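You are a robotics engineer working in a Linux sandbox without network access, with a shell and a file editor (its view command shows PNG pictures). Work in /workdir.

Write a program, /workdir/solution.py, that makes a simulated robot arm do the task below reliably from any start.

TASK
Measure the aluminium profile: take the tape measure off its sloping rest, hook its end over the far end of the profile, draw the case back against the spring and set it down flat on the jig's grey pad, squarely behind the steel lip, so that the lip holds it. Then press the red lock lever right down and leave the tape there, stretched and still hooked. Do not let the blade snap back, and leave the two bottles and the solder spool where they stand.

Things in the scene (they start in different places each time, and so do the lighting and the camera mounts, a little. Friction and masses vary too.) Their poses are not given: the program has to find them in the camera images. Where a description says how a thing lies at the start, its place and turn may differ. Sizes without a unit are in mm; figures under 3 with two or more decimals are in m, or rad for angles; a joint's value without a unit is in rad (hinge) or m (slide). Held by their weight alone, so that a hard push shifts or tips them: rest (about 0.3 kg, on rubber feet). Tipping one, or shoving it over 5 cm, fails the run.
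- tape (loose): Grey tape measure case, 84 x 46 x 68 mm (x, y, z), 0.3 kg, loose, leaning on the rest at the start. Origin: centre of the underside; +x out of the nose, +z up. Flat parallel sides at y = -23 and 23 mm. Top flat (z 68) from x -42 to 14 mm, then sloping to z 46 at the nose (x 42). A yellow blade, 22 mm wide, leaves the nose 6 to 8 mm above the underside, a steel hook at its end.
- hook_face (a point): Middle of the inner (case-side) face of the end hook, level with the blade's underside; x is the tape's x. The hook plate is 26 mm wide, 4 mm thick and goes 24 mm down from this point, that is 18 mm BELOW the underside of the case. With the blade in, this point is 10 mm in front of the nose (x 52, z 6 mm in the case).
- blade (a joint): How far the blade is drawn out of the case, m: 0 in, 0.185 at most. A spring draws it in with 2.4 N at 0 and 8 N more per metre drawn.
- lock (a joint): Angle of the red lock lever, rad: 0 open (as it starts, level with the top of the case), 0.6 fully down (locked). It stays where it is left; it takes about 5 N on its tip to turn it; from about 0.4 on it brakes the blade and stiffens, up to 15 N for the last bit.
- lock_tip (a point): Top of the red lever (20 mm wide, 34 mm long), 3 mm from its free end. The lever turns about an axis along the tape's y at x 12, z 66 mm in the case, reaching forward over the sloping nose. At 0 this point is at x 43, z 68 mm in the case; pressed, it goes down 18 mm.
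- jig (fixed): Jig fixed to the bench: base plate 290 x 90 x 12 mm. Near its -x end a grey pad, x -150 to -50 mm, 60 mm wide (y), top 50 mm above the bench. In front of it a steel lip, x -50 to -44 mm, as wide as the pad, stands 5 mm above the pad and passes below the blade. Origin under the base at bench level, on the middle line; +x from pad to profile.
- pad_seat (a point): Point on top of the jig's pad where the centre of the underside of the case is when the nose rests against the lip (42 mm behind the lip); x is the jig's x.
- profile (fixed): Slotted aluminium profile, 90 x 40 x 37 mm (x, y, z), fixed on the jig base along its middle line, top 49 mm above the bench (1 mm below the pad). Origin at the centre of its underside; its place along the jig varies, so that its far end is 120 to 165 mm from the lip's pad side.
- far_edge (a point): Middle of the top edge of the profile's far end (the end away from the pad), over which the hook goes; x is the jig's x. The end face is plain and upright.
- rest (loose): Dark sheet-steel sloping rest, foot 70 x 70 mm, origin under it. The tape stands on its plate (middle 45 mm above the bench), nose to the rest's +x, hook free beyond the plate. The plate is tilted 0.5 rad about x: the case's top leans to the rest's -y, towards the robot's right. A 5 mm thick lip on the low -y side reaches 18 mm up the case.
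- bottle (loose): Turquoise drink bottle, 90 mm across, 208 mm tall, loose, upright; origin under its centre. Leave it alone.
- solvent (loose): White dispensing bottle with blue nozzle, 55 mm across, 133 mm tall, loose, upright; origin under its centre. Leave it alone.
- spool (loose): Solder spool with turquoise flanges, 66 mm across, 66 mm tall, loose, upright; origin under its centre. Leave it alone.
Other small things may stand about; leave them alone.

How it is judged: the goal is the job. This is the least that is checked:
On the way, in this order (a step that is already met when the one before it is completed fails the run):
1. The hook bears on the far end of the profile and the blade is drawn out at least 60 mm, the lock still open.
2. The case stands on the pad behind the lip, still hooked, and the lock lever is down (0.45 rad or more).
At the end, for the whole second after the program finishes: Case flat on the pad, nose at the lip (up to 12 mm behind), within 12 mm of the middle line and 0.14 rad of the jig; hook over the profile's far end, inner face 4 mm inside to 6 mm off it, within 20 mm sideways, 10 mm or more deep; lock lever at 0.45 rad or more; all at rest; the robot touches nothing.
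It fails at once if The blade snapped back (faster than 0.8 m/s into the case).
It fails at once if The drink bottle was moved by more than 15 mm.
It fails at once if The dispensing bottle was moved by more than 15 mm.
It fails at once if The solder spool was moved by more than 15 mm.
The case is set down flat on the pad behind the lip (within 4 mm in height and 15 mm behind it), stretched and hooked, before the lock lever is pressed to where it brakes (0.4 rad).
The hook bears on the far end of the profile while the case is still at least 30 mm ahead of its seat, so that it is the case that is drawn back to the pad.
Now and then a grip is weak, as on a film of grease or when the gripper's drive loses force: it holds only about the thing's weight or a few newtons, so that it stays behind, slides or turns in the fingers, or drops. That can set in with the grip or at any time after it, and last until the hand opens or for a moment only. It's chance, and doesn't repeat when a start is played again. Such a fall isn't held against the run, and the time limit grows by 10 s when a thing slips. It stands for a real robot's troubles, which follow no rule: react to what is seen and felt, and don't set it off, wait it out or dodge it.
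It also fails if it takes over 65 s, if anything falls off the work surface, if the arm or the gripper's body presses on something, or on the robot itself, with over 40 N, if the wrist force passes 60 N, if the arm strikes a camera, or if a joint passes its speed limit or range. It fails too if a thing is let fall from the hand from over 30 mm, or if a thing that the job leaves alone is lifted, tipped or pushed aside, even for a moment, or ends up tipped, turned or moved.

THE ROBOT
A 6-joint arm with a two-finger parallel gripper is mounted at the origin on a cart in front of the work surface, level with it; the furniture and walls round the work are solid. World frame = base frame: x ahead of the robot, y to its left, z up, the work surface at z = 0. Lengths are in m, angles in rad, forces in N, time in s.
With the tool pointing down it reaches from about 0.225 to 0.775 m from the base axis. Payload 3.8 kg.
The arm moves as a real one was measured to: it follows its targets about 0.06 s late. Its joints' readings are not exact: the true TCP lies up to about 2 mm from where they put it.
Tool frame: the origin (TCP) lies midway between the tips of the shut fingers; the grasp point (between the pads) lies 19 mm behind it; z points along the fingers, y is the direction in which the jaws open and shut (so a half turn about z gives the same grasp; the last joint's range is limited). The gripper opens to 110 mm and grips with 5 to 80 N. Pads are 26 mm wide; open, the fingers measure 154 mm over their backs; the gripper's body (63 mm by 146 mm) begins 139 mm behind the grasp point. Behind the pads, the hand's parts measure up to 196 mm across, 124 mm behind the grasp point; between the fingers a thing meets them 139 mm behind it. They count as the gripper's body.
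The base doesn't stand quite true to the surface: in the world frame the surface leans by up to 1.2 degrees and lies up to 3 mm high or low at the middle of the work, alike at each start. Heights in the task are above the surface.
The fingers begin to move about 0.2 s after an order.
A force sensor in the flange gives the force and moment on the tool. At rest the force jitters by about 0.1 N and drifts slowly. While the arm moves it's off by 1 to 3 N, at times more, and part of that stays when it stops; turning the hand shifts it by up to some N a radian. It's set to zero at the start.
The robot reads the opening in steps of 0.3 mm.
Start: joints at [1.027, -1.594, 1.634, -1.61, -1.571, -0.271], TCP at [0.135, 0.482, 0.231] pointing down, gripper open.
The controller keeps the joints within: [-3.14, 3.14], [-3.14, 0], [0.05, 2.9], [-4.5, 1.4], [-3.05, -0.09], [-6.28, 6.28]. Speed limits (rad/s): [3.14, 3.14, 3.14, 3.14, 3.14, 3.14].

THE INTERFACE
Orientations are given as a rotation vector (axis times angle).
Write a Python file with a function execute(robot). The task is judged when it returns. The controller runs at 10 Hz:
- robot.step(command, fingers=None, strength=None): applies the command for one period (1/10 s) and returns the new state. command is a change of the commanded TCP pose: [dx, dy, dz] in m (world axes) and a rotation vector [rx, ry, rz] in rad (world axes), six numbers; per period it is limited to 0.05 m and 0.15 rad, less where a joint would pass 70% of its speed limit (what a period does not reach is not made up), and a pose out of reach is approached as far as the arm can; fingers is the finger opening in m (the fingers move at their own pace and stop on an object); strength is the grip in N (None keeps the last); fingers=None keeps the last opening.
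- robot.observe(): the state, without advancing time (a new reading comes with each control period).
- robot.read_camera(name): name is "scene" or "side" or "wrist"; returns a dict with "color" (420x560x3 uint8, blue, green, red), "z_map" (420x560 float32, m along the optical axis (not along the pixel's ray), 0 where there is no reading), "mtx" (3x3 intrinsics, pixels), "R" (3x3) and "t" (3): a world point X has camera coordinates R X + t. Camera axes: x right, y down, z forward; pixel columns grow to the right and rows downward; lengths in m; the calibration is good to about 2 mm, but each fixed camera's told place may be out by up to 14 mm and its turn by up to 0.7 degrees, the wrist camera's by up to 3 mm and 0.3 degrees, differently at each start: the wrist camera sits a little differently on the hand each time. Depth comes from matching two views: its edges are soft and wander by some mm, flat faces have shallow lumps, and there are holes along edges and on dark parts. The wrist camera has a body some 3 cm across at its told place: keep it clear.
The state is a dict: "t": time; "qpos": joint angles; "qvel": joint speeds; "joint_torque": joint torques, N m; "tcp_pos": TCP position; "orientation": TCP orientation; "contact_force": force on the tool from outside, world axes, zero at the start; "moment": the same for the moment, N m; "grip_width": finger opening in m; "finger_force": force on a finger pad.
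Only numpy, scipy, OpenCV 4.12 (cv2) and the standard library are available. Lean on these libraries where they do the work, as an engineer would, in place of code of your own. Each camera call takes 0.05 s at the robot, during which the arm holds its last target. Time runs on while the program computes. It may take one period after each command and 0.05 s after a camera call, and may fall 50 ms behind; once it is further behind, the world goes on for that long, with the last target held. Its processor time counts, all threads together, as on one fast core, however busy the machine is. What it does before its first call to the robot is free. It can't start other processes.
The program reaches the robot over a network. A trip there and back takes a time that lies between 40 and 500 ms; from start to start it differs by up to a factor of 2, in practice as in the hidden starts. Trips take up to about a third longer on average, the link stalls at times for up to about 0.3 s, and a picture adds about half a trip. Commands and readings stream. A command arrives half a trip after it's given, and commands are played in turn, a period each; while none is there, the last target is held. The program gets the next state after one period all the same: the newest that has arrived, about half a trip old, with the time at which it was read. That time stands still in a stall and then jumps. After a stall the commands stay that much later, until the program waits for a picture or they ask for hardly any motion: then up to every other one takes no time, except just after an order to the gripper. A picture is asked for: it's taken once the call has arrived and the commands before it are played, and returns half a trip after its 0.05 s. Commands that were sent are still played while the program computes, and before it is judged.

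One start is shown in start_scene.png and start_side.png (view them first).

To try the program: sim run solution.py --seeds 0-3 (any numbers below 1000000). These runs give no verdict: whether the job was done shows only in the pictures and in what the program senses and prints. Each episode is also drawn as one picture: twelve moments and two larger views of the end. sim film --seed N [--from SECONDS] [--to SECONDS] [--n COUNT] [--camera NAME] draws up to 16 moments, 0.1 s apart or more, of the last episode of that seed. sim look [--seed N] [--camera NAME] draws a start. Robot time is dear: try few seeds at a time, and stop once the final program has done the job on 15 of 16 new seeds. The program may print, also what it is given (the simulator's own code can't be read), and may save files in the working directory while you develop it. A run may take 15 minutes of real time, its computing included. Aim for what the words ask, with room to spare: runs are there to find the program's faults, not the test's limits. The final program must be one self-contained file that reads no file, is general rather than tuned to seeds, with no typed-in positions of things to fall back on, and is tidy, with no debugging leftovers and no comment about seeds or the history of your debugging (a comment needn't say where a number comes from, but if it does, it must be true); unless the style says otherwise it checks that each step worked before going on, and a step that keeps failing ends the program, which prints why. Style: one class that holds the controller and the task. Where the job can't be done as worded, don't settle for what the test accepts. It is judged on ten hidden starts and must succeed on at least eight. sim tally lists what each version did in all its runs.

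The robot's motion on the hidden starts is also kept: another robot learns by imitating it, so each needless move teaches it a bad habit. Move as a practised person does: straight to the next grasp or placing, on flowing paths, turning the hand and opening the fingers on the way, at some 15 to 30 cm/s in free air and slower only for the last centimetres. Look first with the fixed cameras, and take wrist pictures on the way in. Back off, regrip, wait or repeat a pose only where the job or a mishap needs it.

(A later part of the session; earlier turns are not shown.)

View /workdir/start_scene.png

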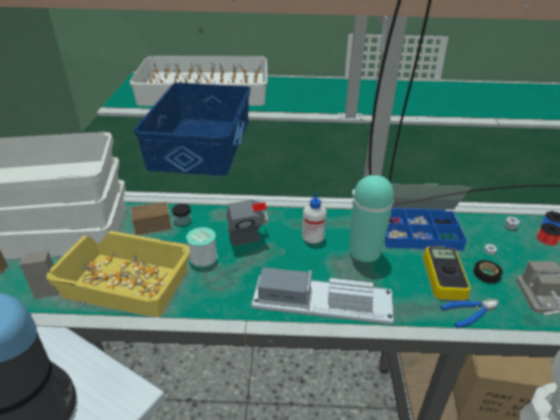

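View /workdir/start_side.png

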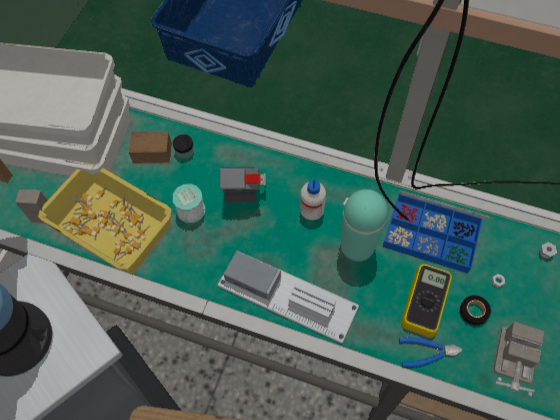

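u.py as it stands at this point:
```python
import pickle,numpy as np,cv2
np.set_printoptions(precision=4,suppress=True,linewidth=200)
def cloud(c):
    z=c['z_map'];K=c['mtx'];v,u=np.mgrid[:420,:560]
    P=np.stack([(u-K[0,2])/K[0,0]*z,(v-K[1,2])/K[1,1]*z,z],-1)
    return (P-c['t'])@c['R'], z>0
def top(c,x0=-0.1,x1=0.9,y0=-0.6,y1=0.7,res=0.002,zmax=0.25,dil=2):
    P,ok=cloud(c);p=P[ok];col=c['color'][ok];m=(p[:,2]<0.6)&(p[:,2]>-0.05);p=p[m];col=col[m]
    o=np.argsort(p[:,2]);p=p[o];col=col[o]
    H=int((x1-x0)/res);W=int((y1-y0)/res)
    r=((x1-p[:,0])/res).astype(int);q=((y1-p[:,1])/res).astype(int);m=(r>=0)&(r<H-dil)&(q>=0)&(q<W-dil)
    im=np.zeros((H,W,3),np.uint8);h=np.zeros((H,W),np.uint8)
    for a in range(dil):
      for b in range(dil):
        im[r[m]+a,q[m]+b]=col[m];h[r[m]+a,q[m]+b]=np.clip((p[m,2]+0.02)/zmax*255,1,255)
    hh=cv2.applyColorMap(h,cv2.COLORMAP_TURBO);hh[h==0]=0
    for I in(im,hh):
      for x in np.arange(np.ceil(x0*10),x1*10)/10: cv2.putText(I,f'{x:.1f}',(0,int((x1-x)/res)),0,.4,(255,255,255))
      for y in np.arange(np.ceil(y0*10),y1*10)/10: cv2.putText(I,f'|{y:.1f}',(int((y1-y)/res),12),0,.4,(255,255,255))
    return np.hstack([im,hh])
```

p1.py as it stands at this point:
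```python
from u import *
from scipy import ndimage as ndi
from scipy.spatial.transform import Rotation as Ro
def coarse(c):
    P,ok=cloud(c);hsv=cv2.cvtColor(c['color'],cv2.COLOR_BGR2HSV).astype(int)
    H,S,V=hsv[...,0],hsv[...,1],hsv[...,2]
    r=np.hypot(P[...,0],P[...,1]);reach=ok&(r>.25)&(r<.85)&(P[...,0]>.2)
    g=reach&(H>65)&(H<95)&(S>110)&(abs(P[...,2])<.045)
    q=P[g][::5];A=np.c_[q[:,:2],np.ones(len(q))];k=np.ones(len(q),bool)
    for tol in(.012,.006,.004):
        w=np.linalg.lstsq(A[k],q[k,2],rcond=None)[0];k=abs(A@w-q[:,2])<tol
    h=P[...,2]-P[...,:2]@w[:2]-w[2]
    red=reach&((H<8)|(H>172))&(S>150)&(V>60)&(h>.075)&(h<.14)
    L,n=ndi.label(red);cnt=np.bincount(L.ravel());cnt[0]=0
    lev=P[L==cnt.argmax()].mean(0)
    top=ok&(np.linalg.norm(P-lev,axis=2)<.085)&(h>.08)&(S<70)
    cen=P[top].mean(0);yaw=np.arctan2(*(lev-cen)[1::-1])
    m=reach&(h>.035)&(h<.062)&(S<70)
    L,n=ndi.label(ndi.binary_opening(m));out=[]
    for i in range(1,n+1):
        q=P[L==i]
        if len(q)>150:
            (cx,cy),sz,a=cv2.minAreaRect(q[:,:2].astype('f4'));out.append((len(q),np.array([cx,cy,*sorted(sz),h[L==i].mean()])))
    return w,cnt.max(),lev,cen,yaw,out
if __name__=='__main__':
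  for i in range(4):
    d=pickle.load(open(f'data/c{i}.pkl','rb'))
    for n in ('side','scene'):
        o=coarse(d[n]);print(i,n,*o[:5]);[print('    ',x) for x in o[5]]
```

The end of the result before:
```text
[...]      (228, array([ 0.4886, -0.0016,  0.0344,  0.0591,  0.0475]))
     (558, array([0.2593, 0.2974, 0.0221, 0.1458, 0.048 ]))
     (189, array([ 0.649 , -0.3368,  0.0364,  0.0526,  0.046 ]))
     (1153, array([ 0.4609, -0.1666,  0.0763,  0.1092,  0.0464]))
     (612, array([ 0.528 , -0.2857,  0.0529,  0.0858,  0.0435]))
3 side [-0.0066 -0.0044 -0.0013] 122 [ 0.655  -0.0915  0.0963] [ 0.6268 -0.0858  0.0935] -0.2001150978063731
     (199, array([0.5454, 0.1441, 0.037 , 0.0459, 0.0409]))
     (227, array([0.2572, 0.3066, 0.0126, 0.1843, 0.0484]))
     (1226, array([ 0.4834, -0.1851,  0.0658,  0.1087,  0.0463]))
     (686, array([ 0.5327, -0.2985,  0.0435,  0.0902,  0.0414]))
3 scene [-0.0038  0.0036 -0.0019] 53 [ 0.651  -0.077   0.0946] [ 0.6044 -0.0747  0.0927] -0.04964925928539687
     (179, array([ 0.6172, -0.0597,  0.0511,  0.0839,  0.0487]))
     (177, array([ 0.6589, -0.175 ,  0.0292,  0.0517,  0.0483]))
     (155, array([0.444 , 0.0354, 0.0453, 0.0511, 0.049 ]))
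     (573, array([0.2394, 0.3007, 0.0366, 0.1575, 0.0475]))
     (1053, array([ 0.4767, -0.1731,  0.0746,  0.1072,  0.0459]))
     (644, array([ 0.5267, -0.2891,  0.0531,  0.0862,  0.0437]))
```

```bash
cd /workdir; cat > cap2.py <<'E'
import numpy as np,cv2,pickle,os,time
from scipy import ndimage as ndi
from scipy.spatial.transform import Rotation as Ro
E
sed -n '/^def cloud/,/return/p' u.py >> cap2.py; sed -n '/^def coarse/,/return w/p' p1.py >> cap2.py
cat >> cap2.py <<'E'
def execute(robot):
    s=robot.observe();d={};cur=[s['tcp_pos'].copy(),Ro.from_rotvec(s['orientation'])]
    def go(p,R,T,f=None,st=None):
        p0,R0=cur;n=int(T*10);w=(R*R0.inv()).as_rotvec();a=0
        for k in range(1,n+1):
            b=(1-np.cos(np.pi*k/n))/2;s=robot.step(np.r_[(p-p0)*(b-a),w*(b-a)],f,st);a=b
        cur[:]=[p,R]
    def pic(n,cam='wrist'):
        d[n]=robot.read_camera(cam);d[n]['s']=robot.observe();s=d[n]['s'];print(n,s['t'],s['tcp_pos']-cur[0],s['qpos'].round(2),s['grip_width'],s['finger_force'],s['contact_force'])
    def wait(n,f=None):
        for k in range(n): robot.step([0]*6,f)
    pic('side','side');pic('scene','scene')
    w,_,lev,cen,yaw,out=coarse(d['side'])
    pad=max(out,key=lambda o:o[0])[1];prof=sorted(out,key=lambda o:o[0])[-2][1]
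    Rt=Ro.from_euler('ZX',[yaw,.5]);F=Ro.from_matrix(np.diag([-1,1,-1.]))
    g=lev+Rt.apply([-.029,0,-.02])
    go(cur[0]+[0.03,-0.05,.1],cur[1],.8)
    go(g+Rt.apply([0,0,.2]),Rt*F,2.5,.08);pic('w0');wait(2);pic('w0b')
    go(g+Rt.apply([0,0,.09]),Rt*F,1);wait(2);pic('w1')
    go(g+Rt.apply([0,0,.15]),Rt*F,.6)
    Rj=Ro.from_euler('Z',np.arctan2(*(prof-pad)[1::-1]))
    go(np.r_[pad[:2]*.5+prof[:2]*.5,.17],Rj*F,1.8,0);wait(4);pic('j0')
    go(np.r_[pad[:2]*.1+prof[:2]*.9,.12],Rj*F,.8,.046);wait(4);pic('j1')
    pickle.dump(d,open(f'/workdir/data/w{int(abs(lev[0])*1e4)}.pkl','wb'))
E
sim run cap2.py --seeds 0-1; ls data
```

```text
seed 0: stopped at 1.92 s: the force at the wrist passed 60 N (1.92 s, 0.07 s of it while the program computed)
  peaks (forces smoothed over 0.04 s; joint_speed as a share of its limit): {'wrist_N': 62.24, 'joint_speed': 0.26}
  printed:
    side 0.1 [0. 0. 0.] [ 1.03 -1.59  1.63 -1.61 -1.57 -0.27] 0.110538 0.0 [-0.0102477  -0.09951269  0.02019954]
    scene 0.2083 [0. 0. 0.] [ 1.03 -1.59  1.63 -1.61 -1.57 -0.27] 0.110538 0.0 [-0.01420922  0.01393125  0.03697451]
seed 1: stopped at 1.77 s: the force at the wrist passed 60 N (1.77 s)
  peaks (forces smoothed over 0.04 s; joint_speed as a share of its limit): {'wrist_N': 60.97, 'joint_speed': 0.29}
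  printed:
    side 0.1 [0. 0. 0.] [ 1.03 -1.59  1.63 -1.61 -1.57 -0.27] 0.110538 0.0 [ 0.16253303 -0.02583352  0.02148966]
    scene 0.25 [0. 0. 0.] [ 1.03 -1.59  1.63 -1.61 -1.57 -0.27] 0.110538 0.0 [-0.04497304  0.0012146  -0.23807734]
seed 0 drawn, picture: /workdir/pics/film_6_0.png
seed 1 drawn, picture: /workdir/pics/film_6_1.png
2 run
c0.pkl
c1.pkl
c2.pkl
c3.pkl
```

View /workdir/pics/film_6_0.png

```bash
cd /workdir; python3 -c "
from u import *
d=pickle.load(open('data/c0.pkl','rb'))
cv2.imwrite('pics/a.png',np.vstack([top(d[n],res=0.0016,zmax=.6,y1=.9,y0=-.3,x0=-.2,x1=.8) for n in('wrist','scene')]))"; sim look --camera foo
```

View /workdir/pics/a.png

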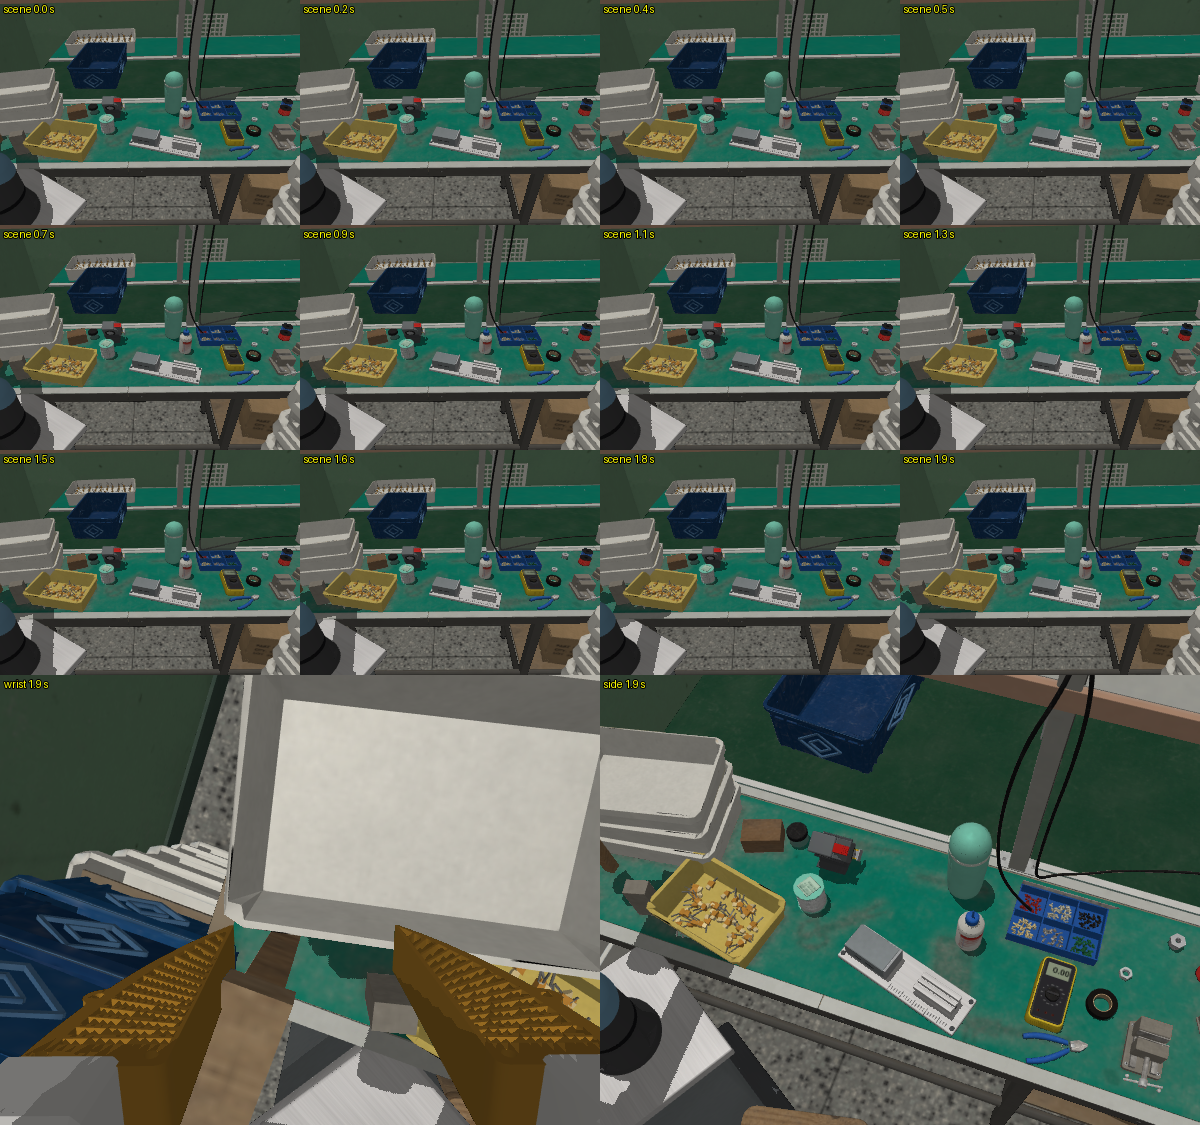

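```text
refused: cameras: scene, side, wrist
```

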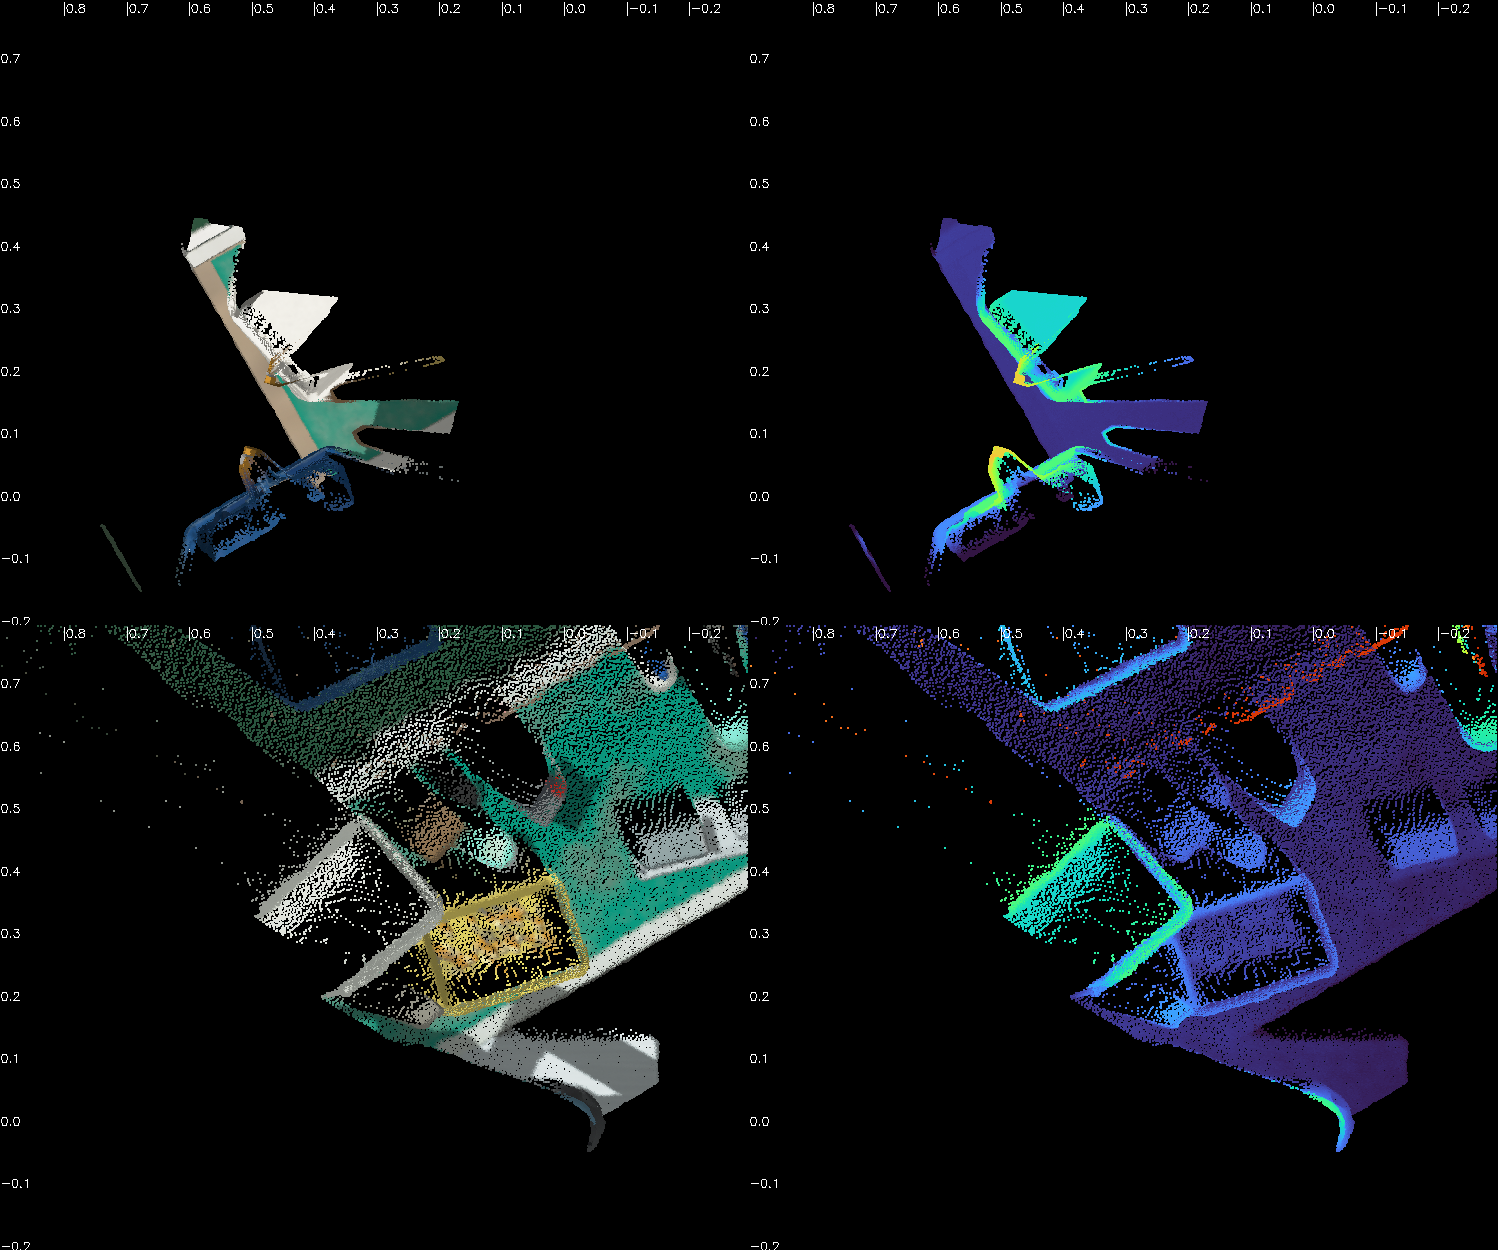

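```bash
cd /workdir; sim film --seed 0 --from 0.5 --to 1.92 --n 12 --camera wrist; python3 -c "
from u import *
d=pickle.load(open('data/c0.pkl','rb'))
for n in ('wrist','side','scene'):
  c=d[n];P,ok=cloud(c);hsv=cv2.cvtColor(c['color'],cv2.COLOR_BGR2HSV)
  if n=='wrist':
    for v,u in [(330,293),(370,300),(410,310),(350,362),(380,375),(410,390),(400,385)]: print(v,u,P[v,u],ok[v,u])
    z=cv2.applyColorMap((np.clip(c['z_map']/.6,0,1)*255).astype('u1'),cv2.COLORMAP_TURBO)
    cv2.imwrite('pics/a.png',cv2.resize(np.hstack([c['color'],z]),None,fx=1.5,fy=1.5))
    print(c['z_map'][ok].min())
"
```

View /workdir/pics/a.png

```text
picture: /workdir/pics/part_0_0.png
330 293 [0.1097 0.3365 0.0481] True
370 300 [0.1115 0.33   0.1113] True
410 310 [0.115  0.3222 0.1568] True
350 362 [0.164  0.4096 0.225 ] True
380 375 [0.1673 0.3858 0.2233] True
410 390 [0.171  0.3698 0.2326] True
400 385 [0.1705 0.3692 0.2225] True
0.09304192
```

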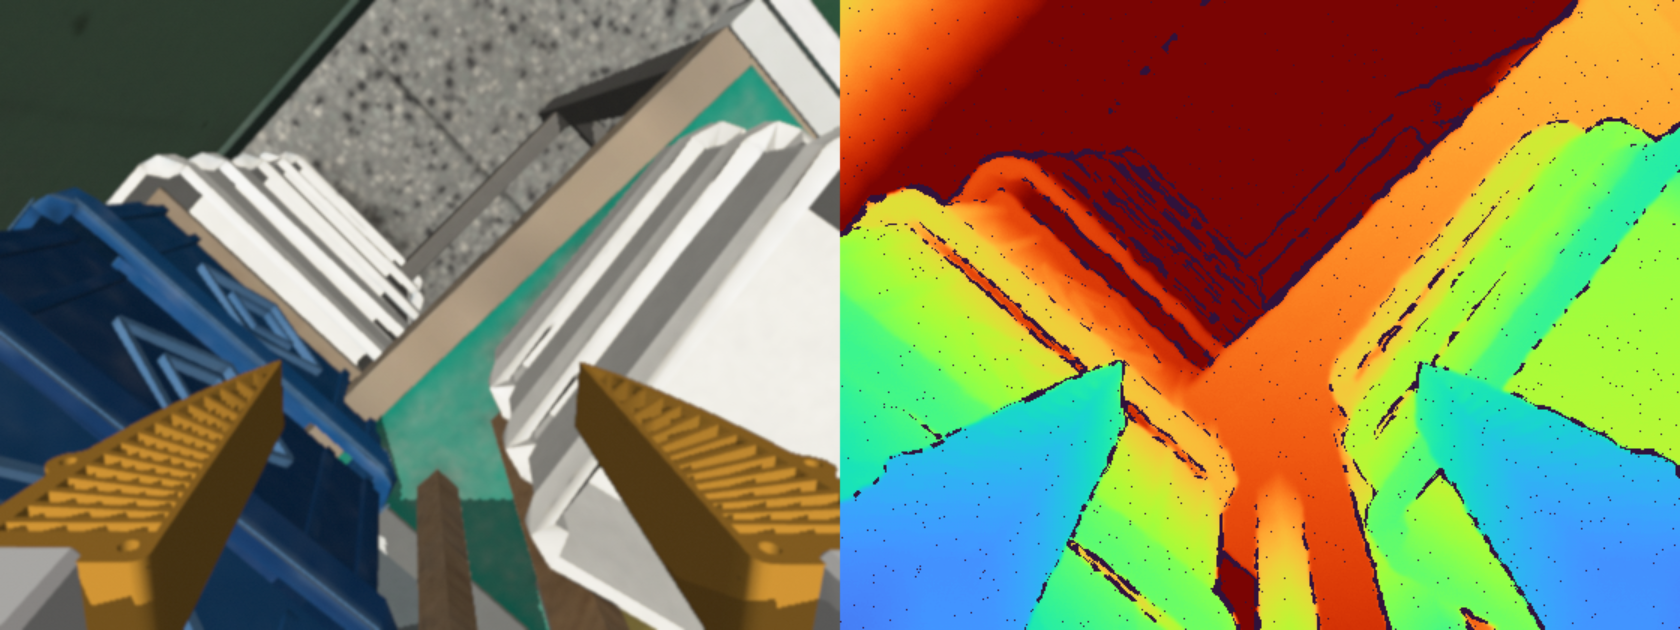

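View /workdir/pics/part_0_0.png

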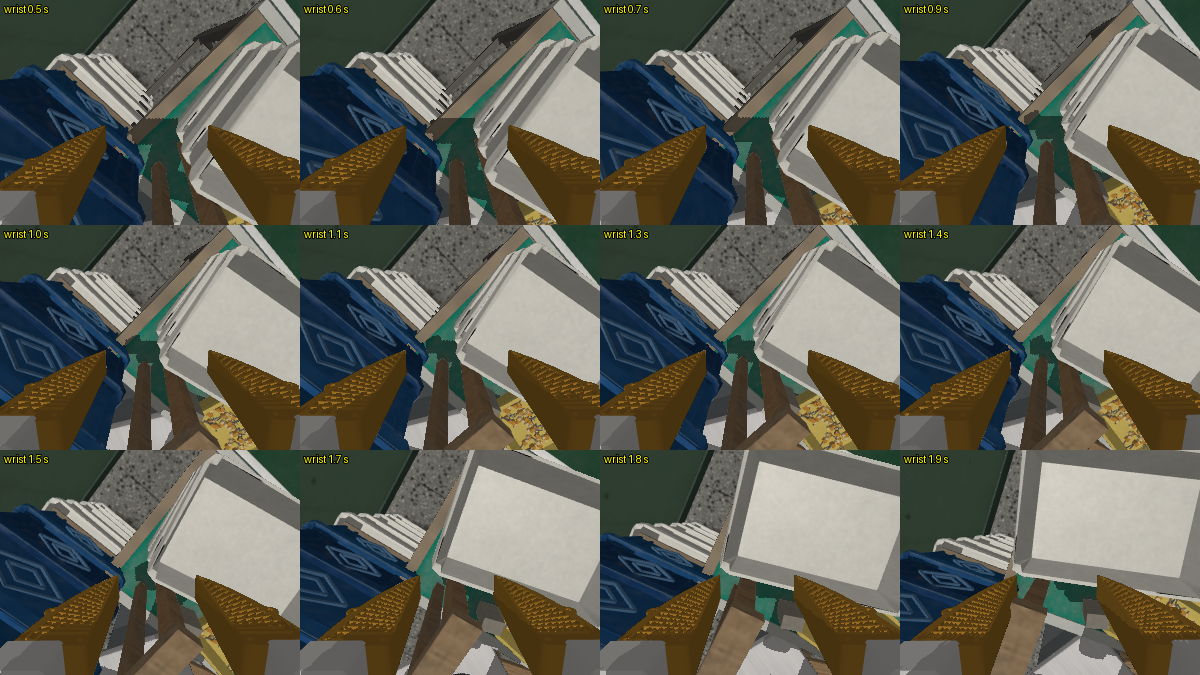

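```bash
cd /workdir; python3 - <<'E'
s=open('cap2.py').read()
i=s.index("    go(cur[0]+[0.03")
s=s[:i]+"""    pic('a0');R0=cur[1]
    go(cur[0]+[0,0,.12],cur[1],1);wait(1);pic('a1')
    go(cur[0]+[0,0,.12],cur[1],1);wait(1);pic('a2')
    go(cur[0]+[0.05,-.1,0.02],Ro.from_euler('Z',-.8)*R0,1.2);wait(1);pic('a3')
    go(np.array([.33,.22,.49]),Ro.from_euler('Z',-1.6)*R0,1.5);wait(1);pic('a4')
    pickle.dump(d,open(f'/workdir/data/map.pkl','wb'))
    go(g+Rt.apply([0,0,.2]),Rt*F,2.5,.08);pic('w0');wait(2);pic('w0b')
"""+s[s.index("    go(g+Rt.apply([0,0,.09])"):]
open('cap3.py','w').write(s)
E
sim run cap3.py --seeds 0; python3 -c "
from u import *
d=pickle.load(open('data/map.pkl','rb'))
cv2.imwrite('pics/a.png',np.vstack([np.hstack([d[n]['color'] for n in r]) for r in (('a1','a2'),('a3','a4'))]))
cv2.imwrite('pics/b.png',np.vstack([top(d[n],res=0.0012,zmax=.5,y1=.8,y0=0,x0=-.1,x1=.6,dil=1) for n in('a2','a3','a4')]))"
```

View /workdir/pics/a.png

View /workdir/pics/b.png

```text
seed 0: stopped at 7.30 s: the arm or the gripper's body pressed on something with over 40 N (arm upper on crate_stack_c3) (7.3 s, 0.05 s of it while the program computed)
  peaks (forces smoothed over 0.04 s; joint_speed as a share of its limit): {'wrist_N': 2.07, 'joint_speed': 0.25}
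  printed:
    side 0.1 [0. 0. 0.] [ 1.03 -1.59  1.63 -1.61 -1.57 -0.27] 0.110538 0.0 [-0.0102477  -0.09951269  0.02019954]
    scene 0.2083 [0. 0. 0.] [ 1.03 -1.59  1.63 -1.61 -1.57 -0.27] 0.110538 0.0 [-0.01420922  0.01393125  0.03697451]
    a0 0.425 [0. 0. 0.] [ 1.03 -1.59  1.63 -1.61 -1.57 -0.27] 0.110538 0.0 [-0.05421781  0.00772416  0.0276443 ]
    a1 1.675 [1.65936041e-05 2.74266729e-05 3.86529544e-05] [ 1.03 -1.56  1.29 -1.3  -1.57 -0.27] 0.110538 0.0 [-0.19857433  0.19728583 -0.63534996]
    a2 2.8917 [3.40128924e-05 4.50499337e-05 1.54751027e-05] [ 1.03 -1.42  0.8  -0.95 -1.57 -0.27] 0.110538 0.0 [-0.17862321 -0.16691012 -0.64727171]
    a3 4.3167 [ 1.91890133e-05 -2.86367795e-05  2.41358270e-05] [ 0.8  -1.58  0.91 -0.9  -1.57  0.3 ] 0.110538 0.0 [ 2.95640521 -1.2696787  -0.33418381]
    a4 6.0333 [ 4.30331336e-05 -4.03475158e-05 -2.05339775e-05] [ 0.24 -1.65  0.97 -0.9  -1.57  0.55] 0.110538 0.0 [ 3.49528634 -5.33930727 -0.17416011]
seed 0 drawn, picture: /workdir/pics/film_7_0.png
1 run
```

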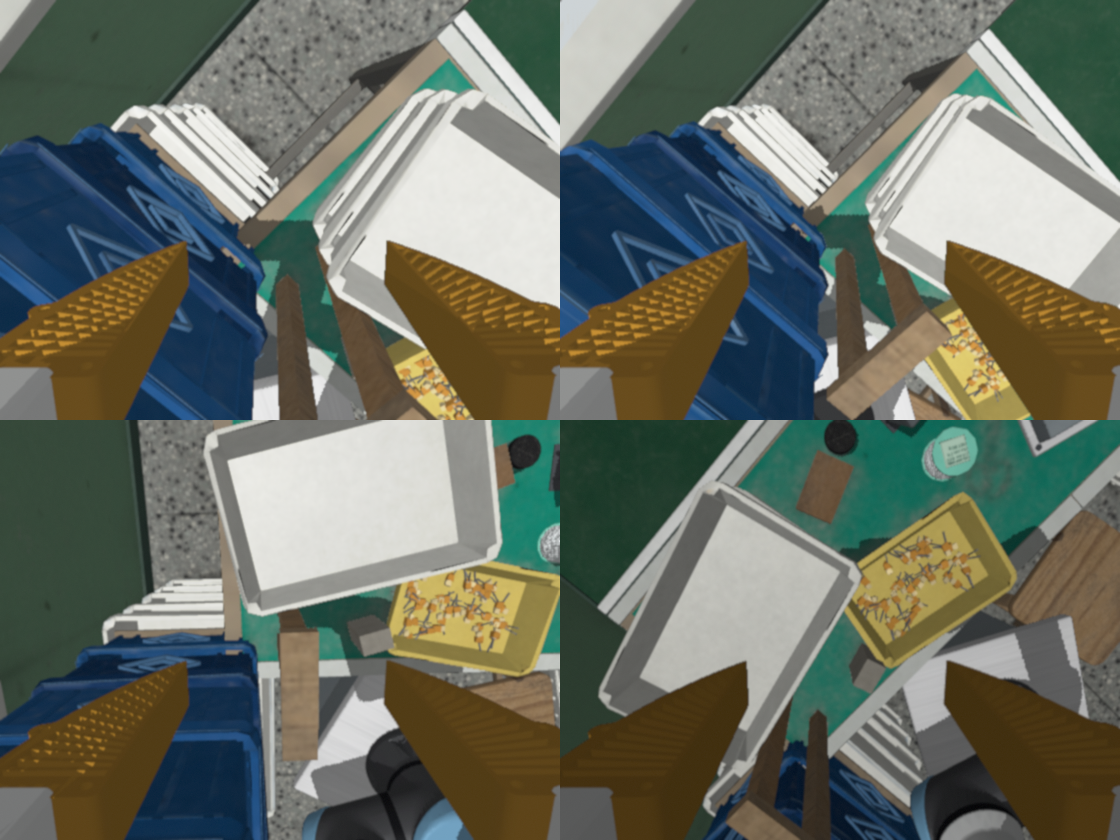

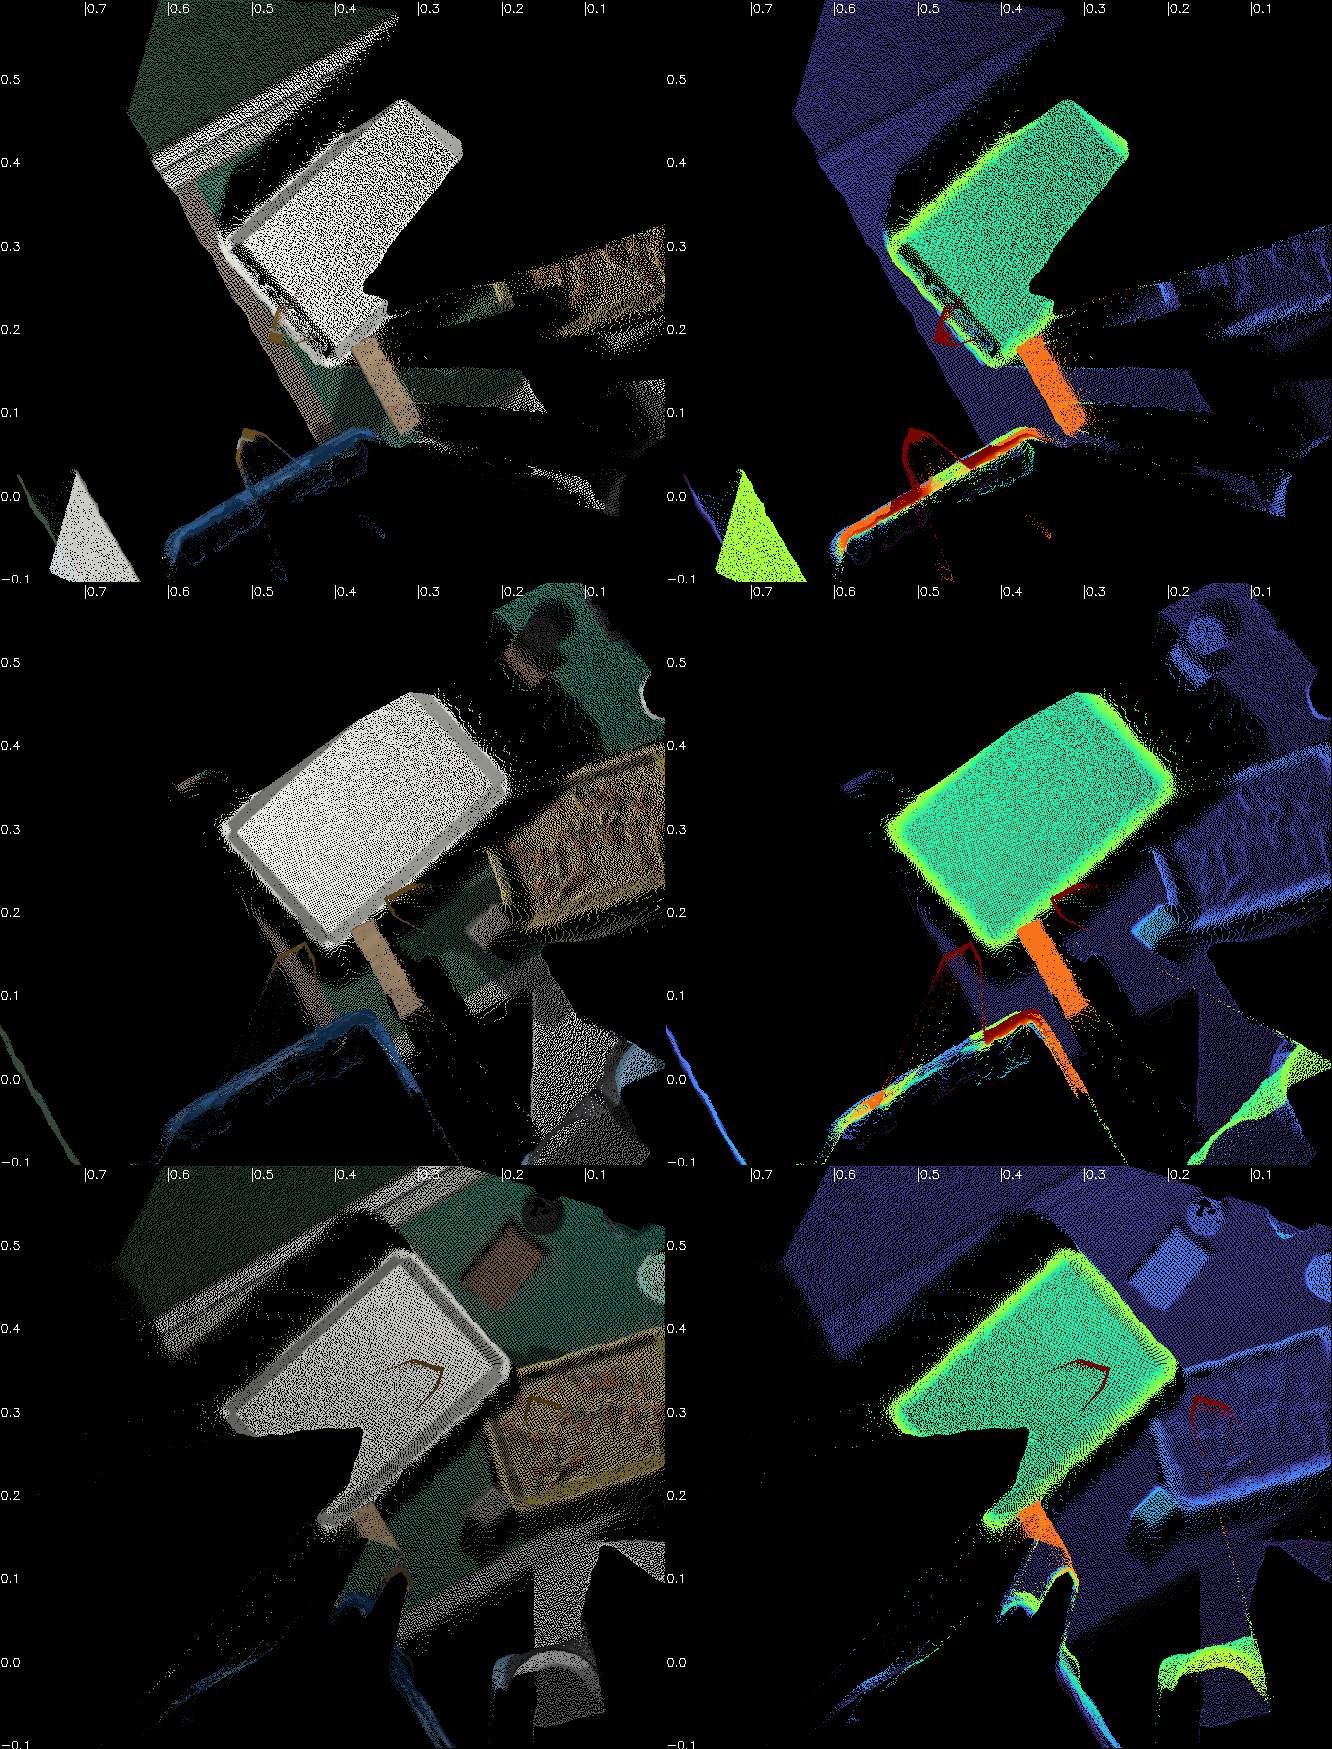

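```bash
cd /workdir; cat > kin.py <<'E'
from u import *
from scipy.spatial.transform import Rotation as Ro
from scipy.optimize import least_squares
DH=[(.1625,0,np.pi/2),(0,-.425,0),(0,-.3922,0),(.1333,0,np.pi/2),(.0997,0,-np.pi/2),(.0996,0,0)]
def fk(q,all=False):
    T=np.diag([-1.,-1,1,1]);o=[]
    for t,(d,a,al) in zip(q,DH):
        c,s,ca,sa=np.cos(t),np.sin(t),np.cos(al),np.sin(al)
        T=T@np.array([[c,-s*ca,s*sa,a*c],[s,c*ca,-c*sa,a*s],[0,sa,ca,d],[0,0,0,1]]);o.append(T)
    return o if all else T
d=pickle.load(open('data/map.pkl','rb'))
def pose(s):
    T=np.eye(4);T[:3,:3]=Ro.from_rotvec(s['orientation']).as_matrix();T[:3,3]=s['tcp_pos'];return T
TOOL=np.linalg.inv(fk(d['a0']['s']['qpos']))@pose(d['a0']['s'])
def ik(p,R,q0):
    def f(q):
        T=fk(q)@TOOL;return np.r_[T[:3,3]-p,Ro.from_matrix(T[:3,:3]@R.as_matrix().T).as_rotvec()]
    return least_squares(f,q0).x
if __name__=='__main__':
    for n in('a0','a2','a3','a4'):
        s=d[n]['s'];print(np.linalg.inv(fk(s['qpos']))@pose(s))
    from p1 import coarse
    w,_,lev,cen,yaw,out=coarse(d['side'])
    Rt=Ro.from_euler('ZX',[yaw,.5]);F=Ro.from_matrix(np.diag([-1,1,-1.]))
    g=lev+Rt.apply([-.029,0,-.02]);s=d['a4']['s'];q=s['qpos'];R0=Ro.from_rotvec(s['orientation'])
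    for k in range(0,26,2):
        b=(1-np.cos(np.pi*k/25))/2
        q=ik(s['tcp_pos']*(1-b)+b*(g+Rt.apply([0,0,.2])),Ro.from_rotvec(b*(Rt*F*R0.inv()).as_rotvec())*R0,q);print(k,q,fk(q,1)[1][:3,3])
    for h in (.15,.1,.05,0): q=ik(g+Rt.apply([0,0,h]),Rt*F,q);print(h,q)
    for n in ('a2','a3','a4'):
        c=d[n];P,ok=cloud(c);hsv=cv2.cvtColor(c['color'],cv2.COLOR_BGR2HSV)
        m=ok&(hsv[...,0]>100)&(hsv[...,0]<120)&(hsv[...,1]>150);p=P[m];print(n,p.min(0),p.max(0),np.percentile(p[:,2],[90,99]))
        m=ok&(abs(P[...,0]-.13)<.08)&(abs(P[...,1]-.335)<.05)&(hsv[...,0]<20)&(P[...,2]>.3)&(P[...,2]<.42);p=P[m];print(np.percentile(p,[1,50,99],axis=0))
        m=ok&(hsv[...,1]<30)&(P[...,2]>.1)&(P[...,0]>.2);print('bins',np.percentile(P[m][:,2],[95,99.5]))
E
python3 kin.py
```

```text
[[ 0.     -1.      0.     -0.0006]
 [ 1.      0.      0.     -0.0003]
 [-0.      0.      1.      0.2412]
 [ 0.      0.      0.      1.    ]]
[[ 0.     -1.      0.     -0.0006]
 [ 1.      0.     -0.     -0.0003]
 [ 0.      0.      1.      0.2413]
 [ 0.      0.      0.      1.    ]]
[[ 0.     -1.      0.     -0.0007]
 [ 1.      0.     -0.      0.0001]
 [ 0.      0.      1.      0.2413]
 [ 0.      0.      0.      1.    ]]
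[[ 0.     -1.      0.     -0.0007]
 [ 1.      0.     -0.      0.0002]
 [ 0.      0.      1.      0.2413]
 [ 0.      0.      0.      1.    ]]
0 [ 0.244  -1.6496  0.9762 -0.8973 -1.5708  0.5461] [-0.0324 -0.0081  0.5862]
2 [ 0.2297 -1.6638  1.0031 -0.9167 -1.5662  0.5448] [-0.0384 -0.009   0.5857]
4 [ 0.187  -1.7035  1.0785 -0.9714 -1.5519  0.5405] [-0.0553 -0.0105  0.5838]
6 [ 0.1179 -1.7612  1.1893 -1.0534 -1.5274  0.5333] [-0.0799 -0.0095  0.5798]
8 [ 0.0258 -1.8278  1.3209 -1.1534 -1.4918  0.5235] [-0.108  -0.0028  0.5735]
10 [-0.0832 -1.8947  1.4608 -1.2628 -1.4457  0.5132] [-0.1348  0.0112  0.5654]
12 [-0.2002 -1.9547  1.5991 -1.3748 -1.3911  0.5056] [-0.156   0.0317  0.5566]
14 [-0.3148 -2.0025  1.7285 -1.4852 -1.3326  0.5045] [-0.1691  0.0551  0.5485]
16 [-0.4176 -2.0352  1.8433 -1.5909 -1.2754  0.5121] [-0.174   0.0772  0.5425]
18 [-0.5018 -2.0529  1.9395 -1.6885 -1.2249  0.5276] [-0.1727  0.0948  0.5391]
20 [-0.5645 -2.0587  2.0138 -1.7724 -1.1847  0.5472] [-0.1683  0.1066  0.5379]
22 [-0.6054 -2.0578  2.0642 -1.835  -1.1571  0.565 ] [-0.1635  0.1132  0.5381]
24 [-0.6254 -2.0555  2.0896 -1.8687 -1.1432  0.5756] [-0.1605  0.1159  0.5385]
0.15 [-0.5601 -1.9782  2.172  -2.0583 -1.1601  0.6484]
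0.1 [-0.4996 -1.8779  2.2337 -2.2449 -1.1784  0.7111]
0.05 [-0.4453 -1.7559  2.2765 -2.4304 -1.1959  0.7665]
0 [-0.3965 -1.6161  2.2988 -2.6102 -1.2125  0.8157]
a2 [-0.1186  0.3212 -0.0364] [0.0868 0.6058 0.5347] [0.4832 0.5096]
[[0.0814 0.2982 0.3023]
 [0.1395 0.3393 0.363 ]
 [0.1929 0.3768 0.3653]]
bins [0.2261 0.5966]
a3 [-0.12    0.2342 -0.0445] [0.1251 0.6181 0.5379] [0.4904 0.5036]
[[0.0791 0.2961 0.3209]
 [0.1417 0.3386 0.3633]
 [0.1929 0.3755 0.3656]]
bins [0.2203 0.616 ]
a4 [-0.195   0.2129 -0.0517] [0.1377 0.6202 0.2809] [0.2098 0.2328]
[[0.1024 0.3063 0.3013]
 [0.1684 0.3473 0.3601]
 [0.1955 0.3774 0.3659]]
bins [0.6172 0.628 ]
```

```bash
cd /workdir; python3 - <<'E'
s=open('cap2.py').read()
i=s.index("    go(cur[0]+[0.03")
s=s[:i]+"""    R0=cur[1];Rz=Ro.from_euler('Z',yaw)*F
    go(cur[0]+[0,0,.1],R0,.8)
    go(np.array([.36,.42,.33]),Ro.from_euler('Z',-.6)*R0,1.2)
    go(np.r_[cen[:2],.28],Rz,2.2,.08);wait(1);pic('w0')
    go(np.r_[cen[:2],.19],Rz,.8);wait(1);pic('w1')
    c=d['w1'];P,ok=cloud(c);hsv=cv2.cvtColor(c['color'],cv2.COLOR_BGR2HSV).astype(int);H,S,V=hsv.transpose(2,0,1)
    near=ok&(np.linalg.norm(P-cen,axis=2)<.08)
    lev=np.median(P[near&((H<8)|(H>172))&(S>150)&(V>60)],axis=0)
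    best=None
    q=P[near&(S<70)&(P[...,2]>.07)]-lev
    for y in yaw+np.arange(-.3,.3,.01):
        l=Ro.from_euler('ZX',[y,.5]).inv().apply(q)
        sc=((abs(l[:,1])<.021)&(abs(l[:,2])<.004)&(l[:,0]<-.017)).sum()
        if best is None or sc>best[0]:best=sc,y
    print(yaw,best);Rt=Ro.from_euler('ZX',[best[1],.5]);g=lev+Rt.apply([-.029,0,-.04])
    go(g+Rt.apply([0,0.004,.055]),Rt*F,1);wait(1);pic('w2')
    go(g,Rt*F,.8);go(g,Rt*F,1,0.03,50);pic('g0')
    go(g+[0,0,.04],Rt*F,.7);wait(1);pic('g1')
    Rj=Ro.from_euler('Z',np.arctan2(*(prof-pad)[1::-1]))
    go(np.r_[pad[:2],.15],Rj*F,1.5);wait(1);pic('j0')
    go(np.r_[prof[:2],.13],Rj*F,1);wait(1);pic('j1');pic('j1s','side')
    pickle.dump(d,open(f'/workdir/data/w{int(abs(lev[0])*1e4)}.pkl','wb'))
"""
open('cap3.py','w').write(s)
E
sim run cap3.py --seeds 0-1; ls data
```

```text
seed 0: ran (14.2 s, 0.08 s of it while the program computed)
  peaks (forces smoothed over 0.04 s; joint_speed as a share of its limit): {'wrist_N': 4.89, 'joint_speed': 0.34}
  printed:
    side 0.1 [0. 0. 0.] [ 1.03 -1.59  1.63 -1.61 -1.57 -0.27] 0.110538 0.0 [-0.0102477  -0.09951269  0.02019954]
    scene 0.2083 [0. 0. 0.] [ 1.03 -1.59  1.63 -1.61 -1.57 -0.27] 0.110538 0.0 [-0.01420922  0.01393125  0.03697451]
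    w0 4.7333 [ 1.17656587e-05 -5.48978041e-05 -2.87859125e-05] [-0.17 -1.49  1.4  -1.48 -1.57  0.98] 0.08009999999999999 0.0 [ 0.95584904 -8.33349471 -0.0579112 ]
    w1 5.75 [-2.87513054e-05  3.30181881e-06 -7.21099449e-05] [-0.17 -1.48  1.62 -1.71 -1.57  0.98] 0.08009999999999999 0.0 [ 1.40962069 -8.73892342  0.24545038]
    -1.1469127067417255 (np.int64(3328), np.float64(-1.0869127067417252))
    w2 6.9667 [-4.65572809e-05 -7.22424296e-05 -5.83724654e-05] [-0.45 -1.7   2.22 -2.4  -1.17  0.7 ] 0.08009999999999999 0.0 [ 1.35811854 -8.24124154  0.52844687]
    g0 8.8833 [-3.04378873e-04  1.61685119e-05 -3.94303418e-04] [-0.41 -1.56  2.25 -2.59 -1.19  0.75] 0.044322 49.72370243735888 [ 1.28817464 -8.56970005 -2.4004862 ]
    g1 9.825 [-3.53138182e-04  2.29731760e-05 -4.78996052e-04] [-0.41 -1.63  2.2  -2.46 -1.19  0.75] 0.044322 49.72691792266316 [ 1.90632553 -8.77297159 -4.45489068]
    j0 11.5417 [-0.00020069  0.00011617 -0.00036525] [-0.64 -1.55  1.8  -1.82 -1.57  0.69] 0.044322 49.72710598253265 [ 0.75703351 -8.48190853 -4.49093976]
    j1 12.7667 [-0.00021755  0.00012554 -0.00052721] [-0.81 -1.29  1.55 -1.83 -1.57  0.53] 0.044322 49.72719424261328 [ 0.48191183 -8.44051729 -4.07931542]
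    j1s 12.8833 [-0.00018726  0.00020362 -0.00045108] [-0.81 -1.29  1.55 -1.83 -1.57  0.53] 0.044322 49.72720727783589 [ 0.5789512  -8.37818199 -4.05891438]
seed 1: ran (14.33 s)
  peaks (forces smoothed over 0.04 s; joint_speed as a share of its limit): {'wrist_N': 4.08, 'joint_speed': 0.27}
  printed:
    side 0.1 [0. 0. 0.] [ 1.03 -1.59  1.63 -1.61 -1.57 -0.27] 0.110538 0.0 [ 0.16253303 -0.02583352  0.02148966]
    scene 0.25 [0. 0. 0.] [ 1.03 -1.59  1.63 -1.61 -1.57 -0.27] 0.110538 0.0 [-0.04497304  0.0012146  -0.23807734]
    w0 4.7333 [ 5.42287948e-06 -6.87777331e-05 -5.58195994e-05] [-0.39 -1.34  1.23 -1.46 -1.57 -0.11] 0.08009999999999999 0.0 [-4.63543892  1.14219023  0.17105057]
    w1 5.775 [-2.55033995e-05  4.56234698e-06 -7.01217943e-05] [-0.39 -1.34  1.46 -1.69 -1.57 -0.11] 0.08009999999999999 0.0 [-4.70203176  0.94726904  0.59129982]
    -0.27737134264688595 (np.int64(3115), np.float64(-0.2773713426468857))
    w2 7.0167 [-3.15101726e-05 -7.97973444e-05 -8.15126315e-05] [-0.65 -1.27  1.61 -1.71 -1.11 -0.42] 0.08009999999999999 0.0 [-4.17603955  0.11822975 -0.91948149]
    g0 8.9583 [-6.59734134e-05 -1.03729254e-04 -8.99304177e-05] [-0.61 -1.23  1.7  -1.86 -1.1  -0.38] 0.044055 49.959925582868436 [-4.9730927  -0.87308701 -2.09446995]
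    g1 9.9 [-1.99412645e-04 -9.69130185e-06 -2.73579371e-04] [-0.61 -1.27  1.64 -1.76 -1.1  -0.38] 0.044055 49.9603281310678 [-4.96373034 -0.01428659 -5.18328105]
    j0 11.6333 [-0.00016868  0.0001437  -0.00025296] [-0.65 -1.6   1.85 -1.82 -1.57  0.43] 0.044055 49.960235937894595 [-4.35682278  3.48809773 -3.29594256]
    j1 12.875 [-0.00017769  0.00011247 -0.00042817] [-0.74 -1.32  1.59 -1.84 -1.57  0.33] 0.044055 49.96021884788604 [-5.24687103  3.81340857 -3.24151332]
    j1s 13.0083 [-0.00016443  0.00015715 -0.00035464] [-0.74 -1.32  1.59 -1.84 -1.57  0.33] 0.044055 49.960197782627915 [-5.35775393  3.50714623 -3.20838306]
seed 0 drawn, picture: /workdir/pics/film_9_0.png
seed 1 drawn, picture: /workdir/pics/film_9_1.png
2 run
c0.pkl
c1.pkl
c2.pkl
c3.pkl
map.pkl
w5618.pkl
w6276.pkl
```

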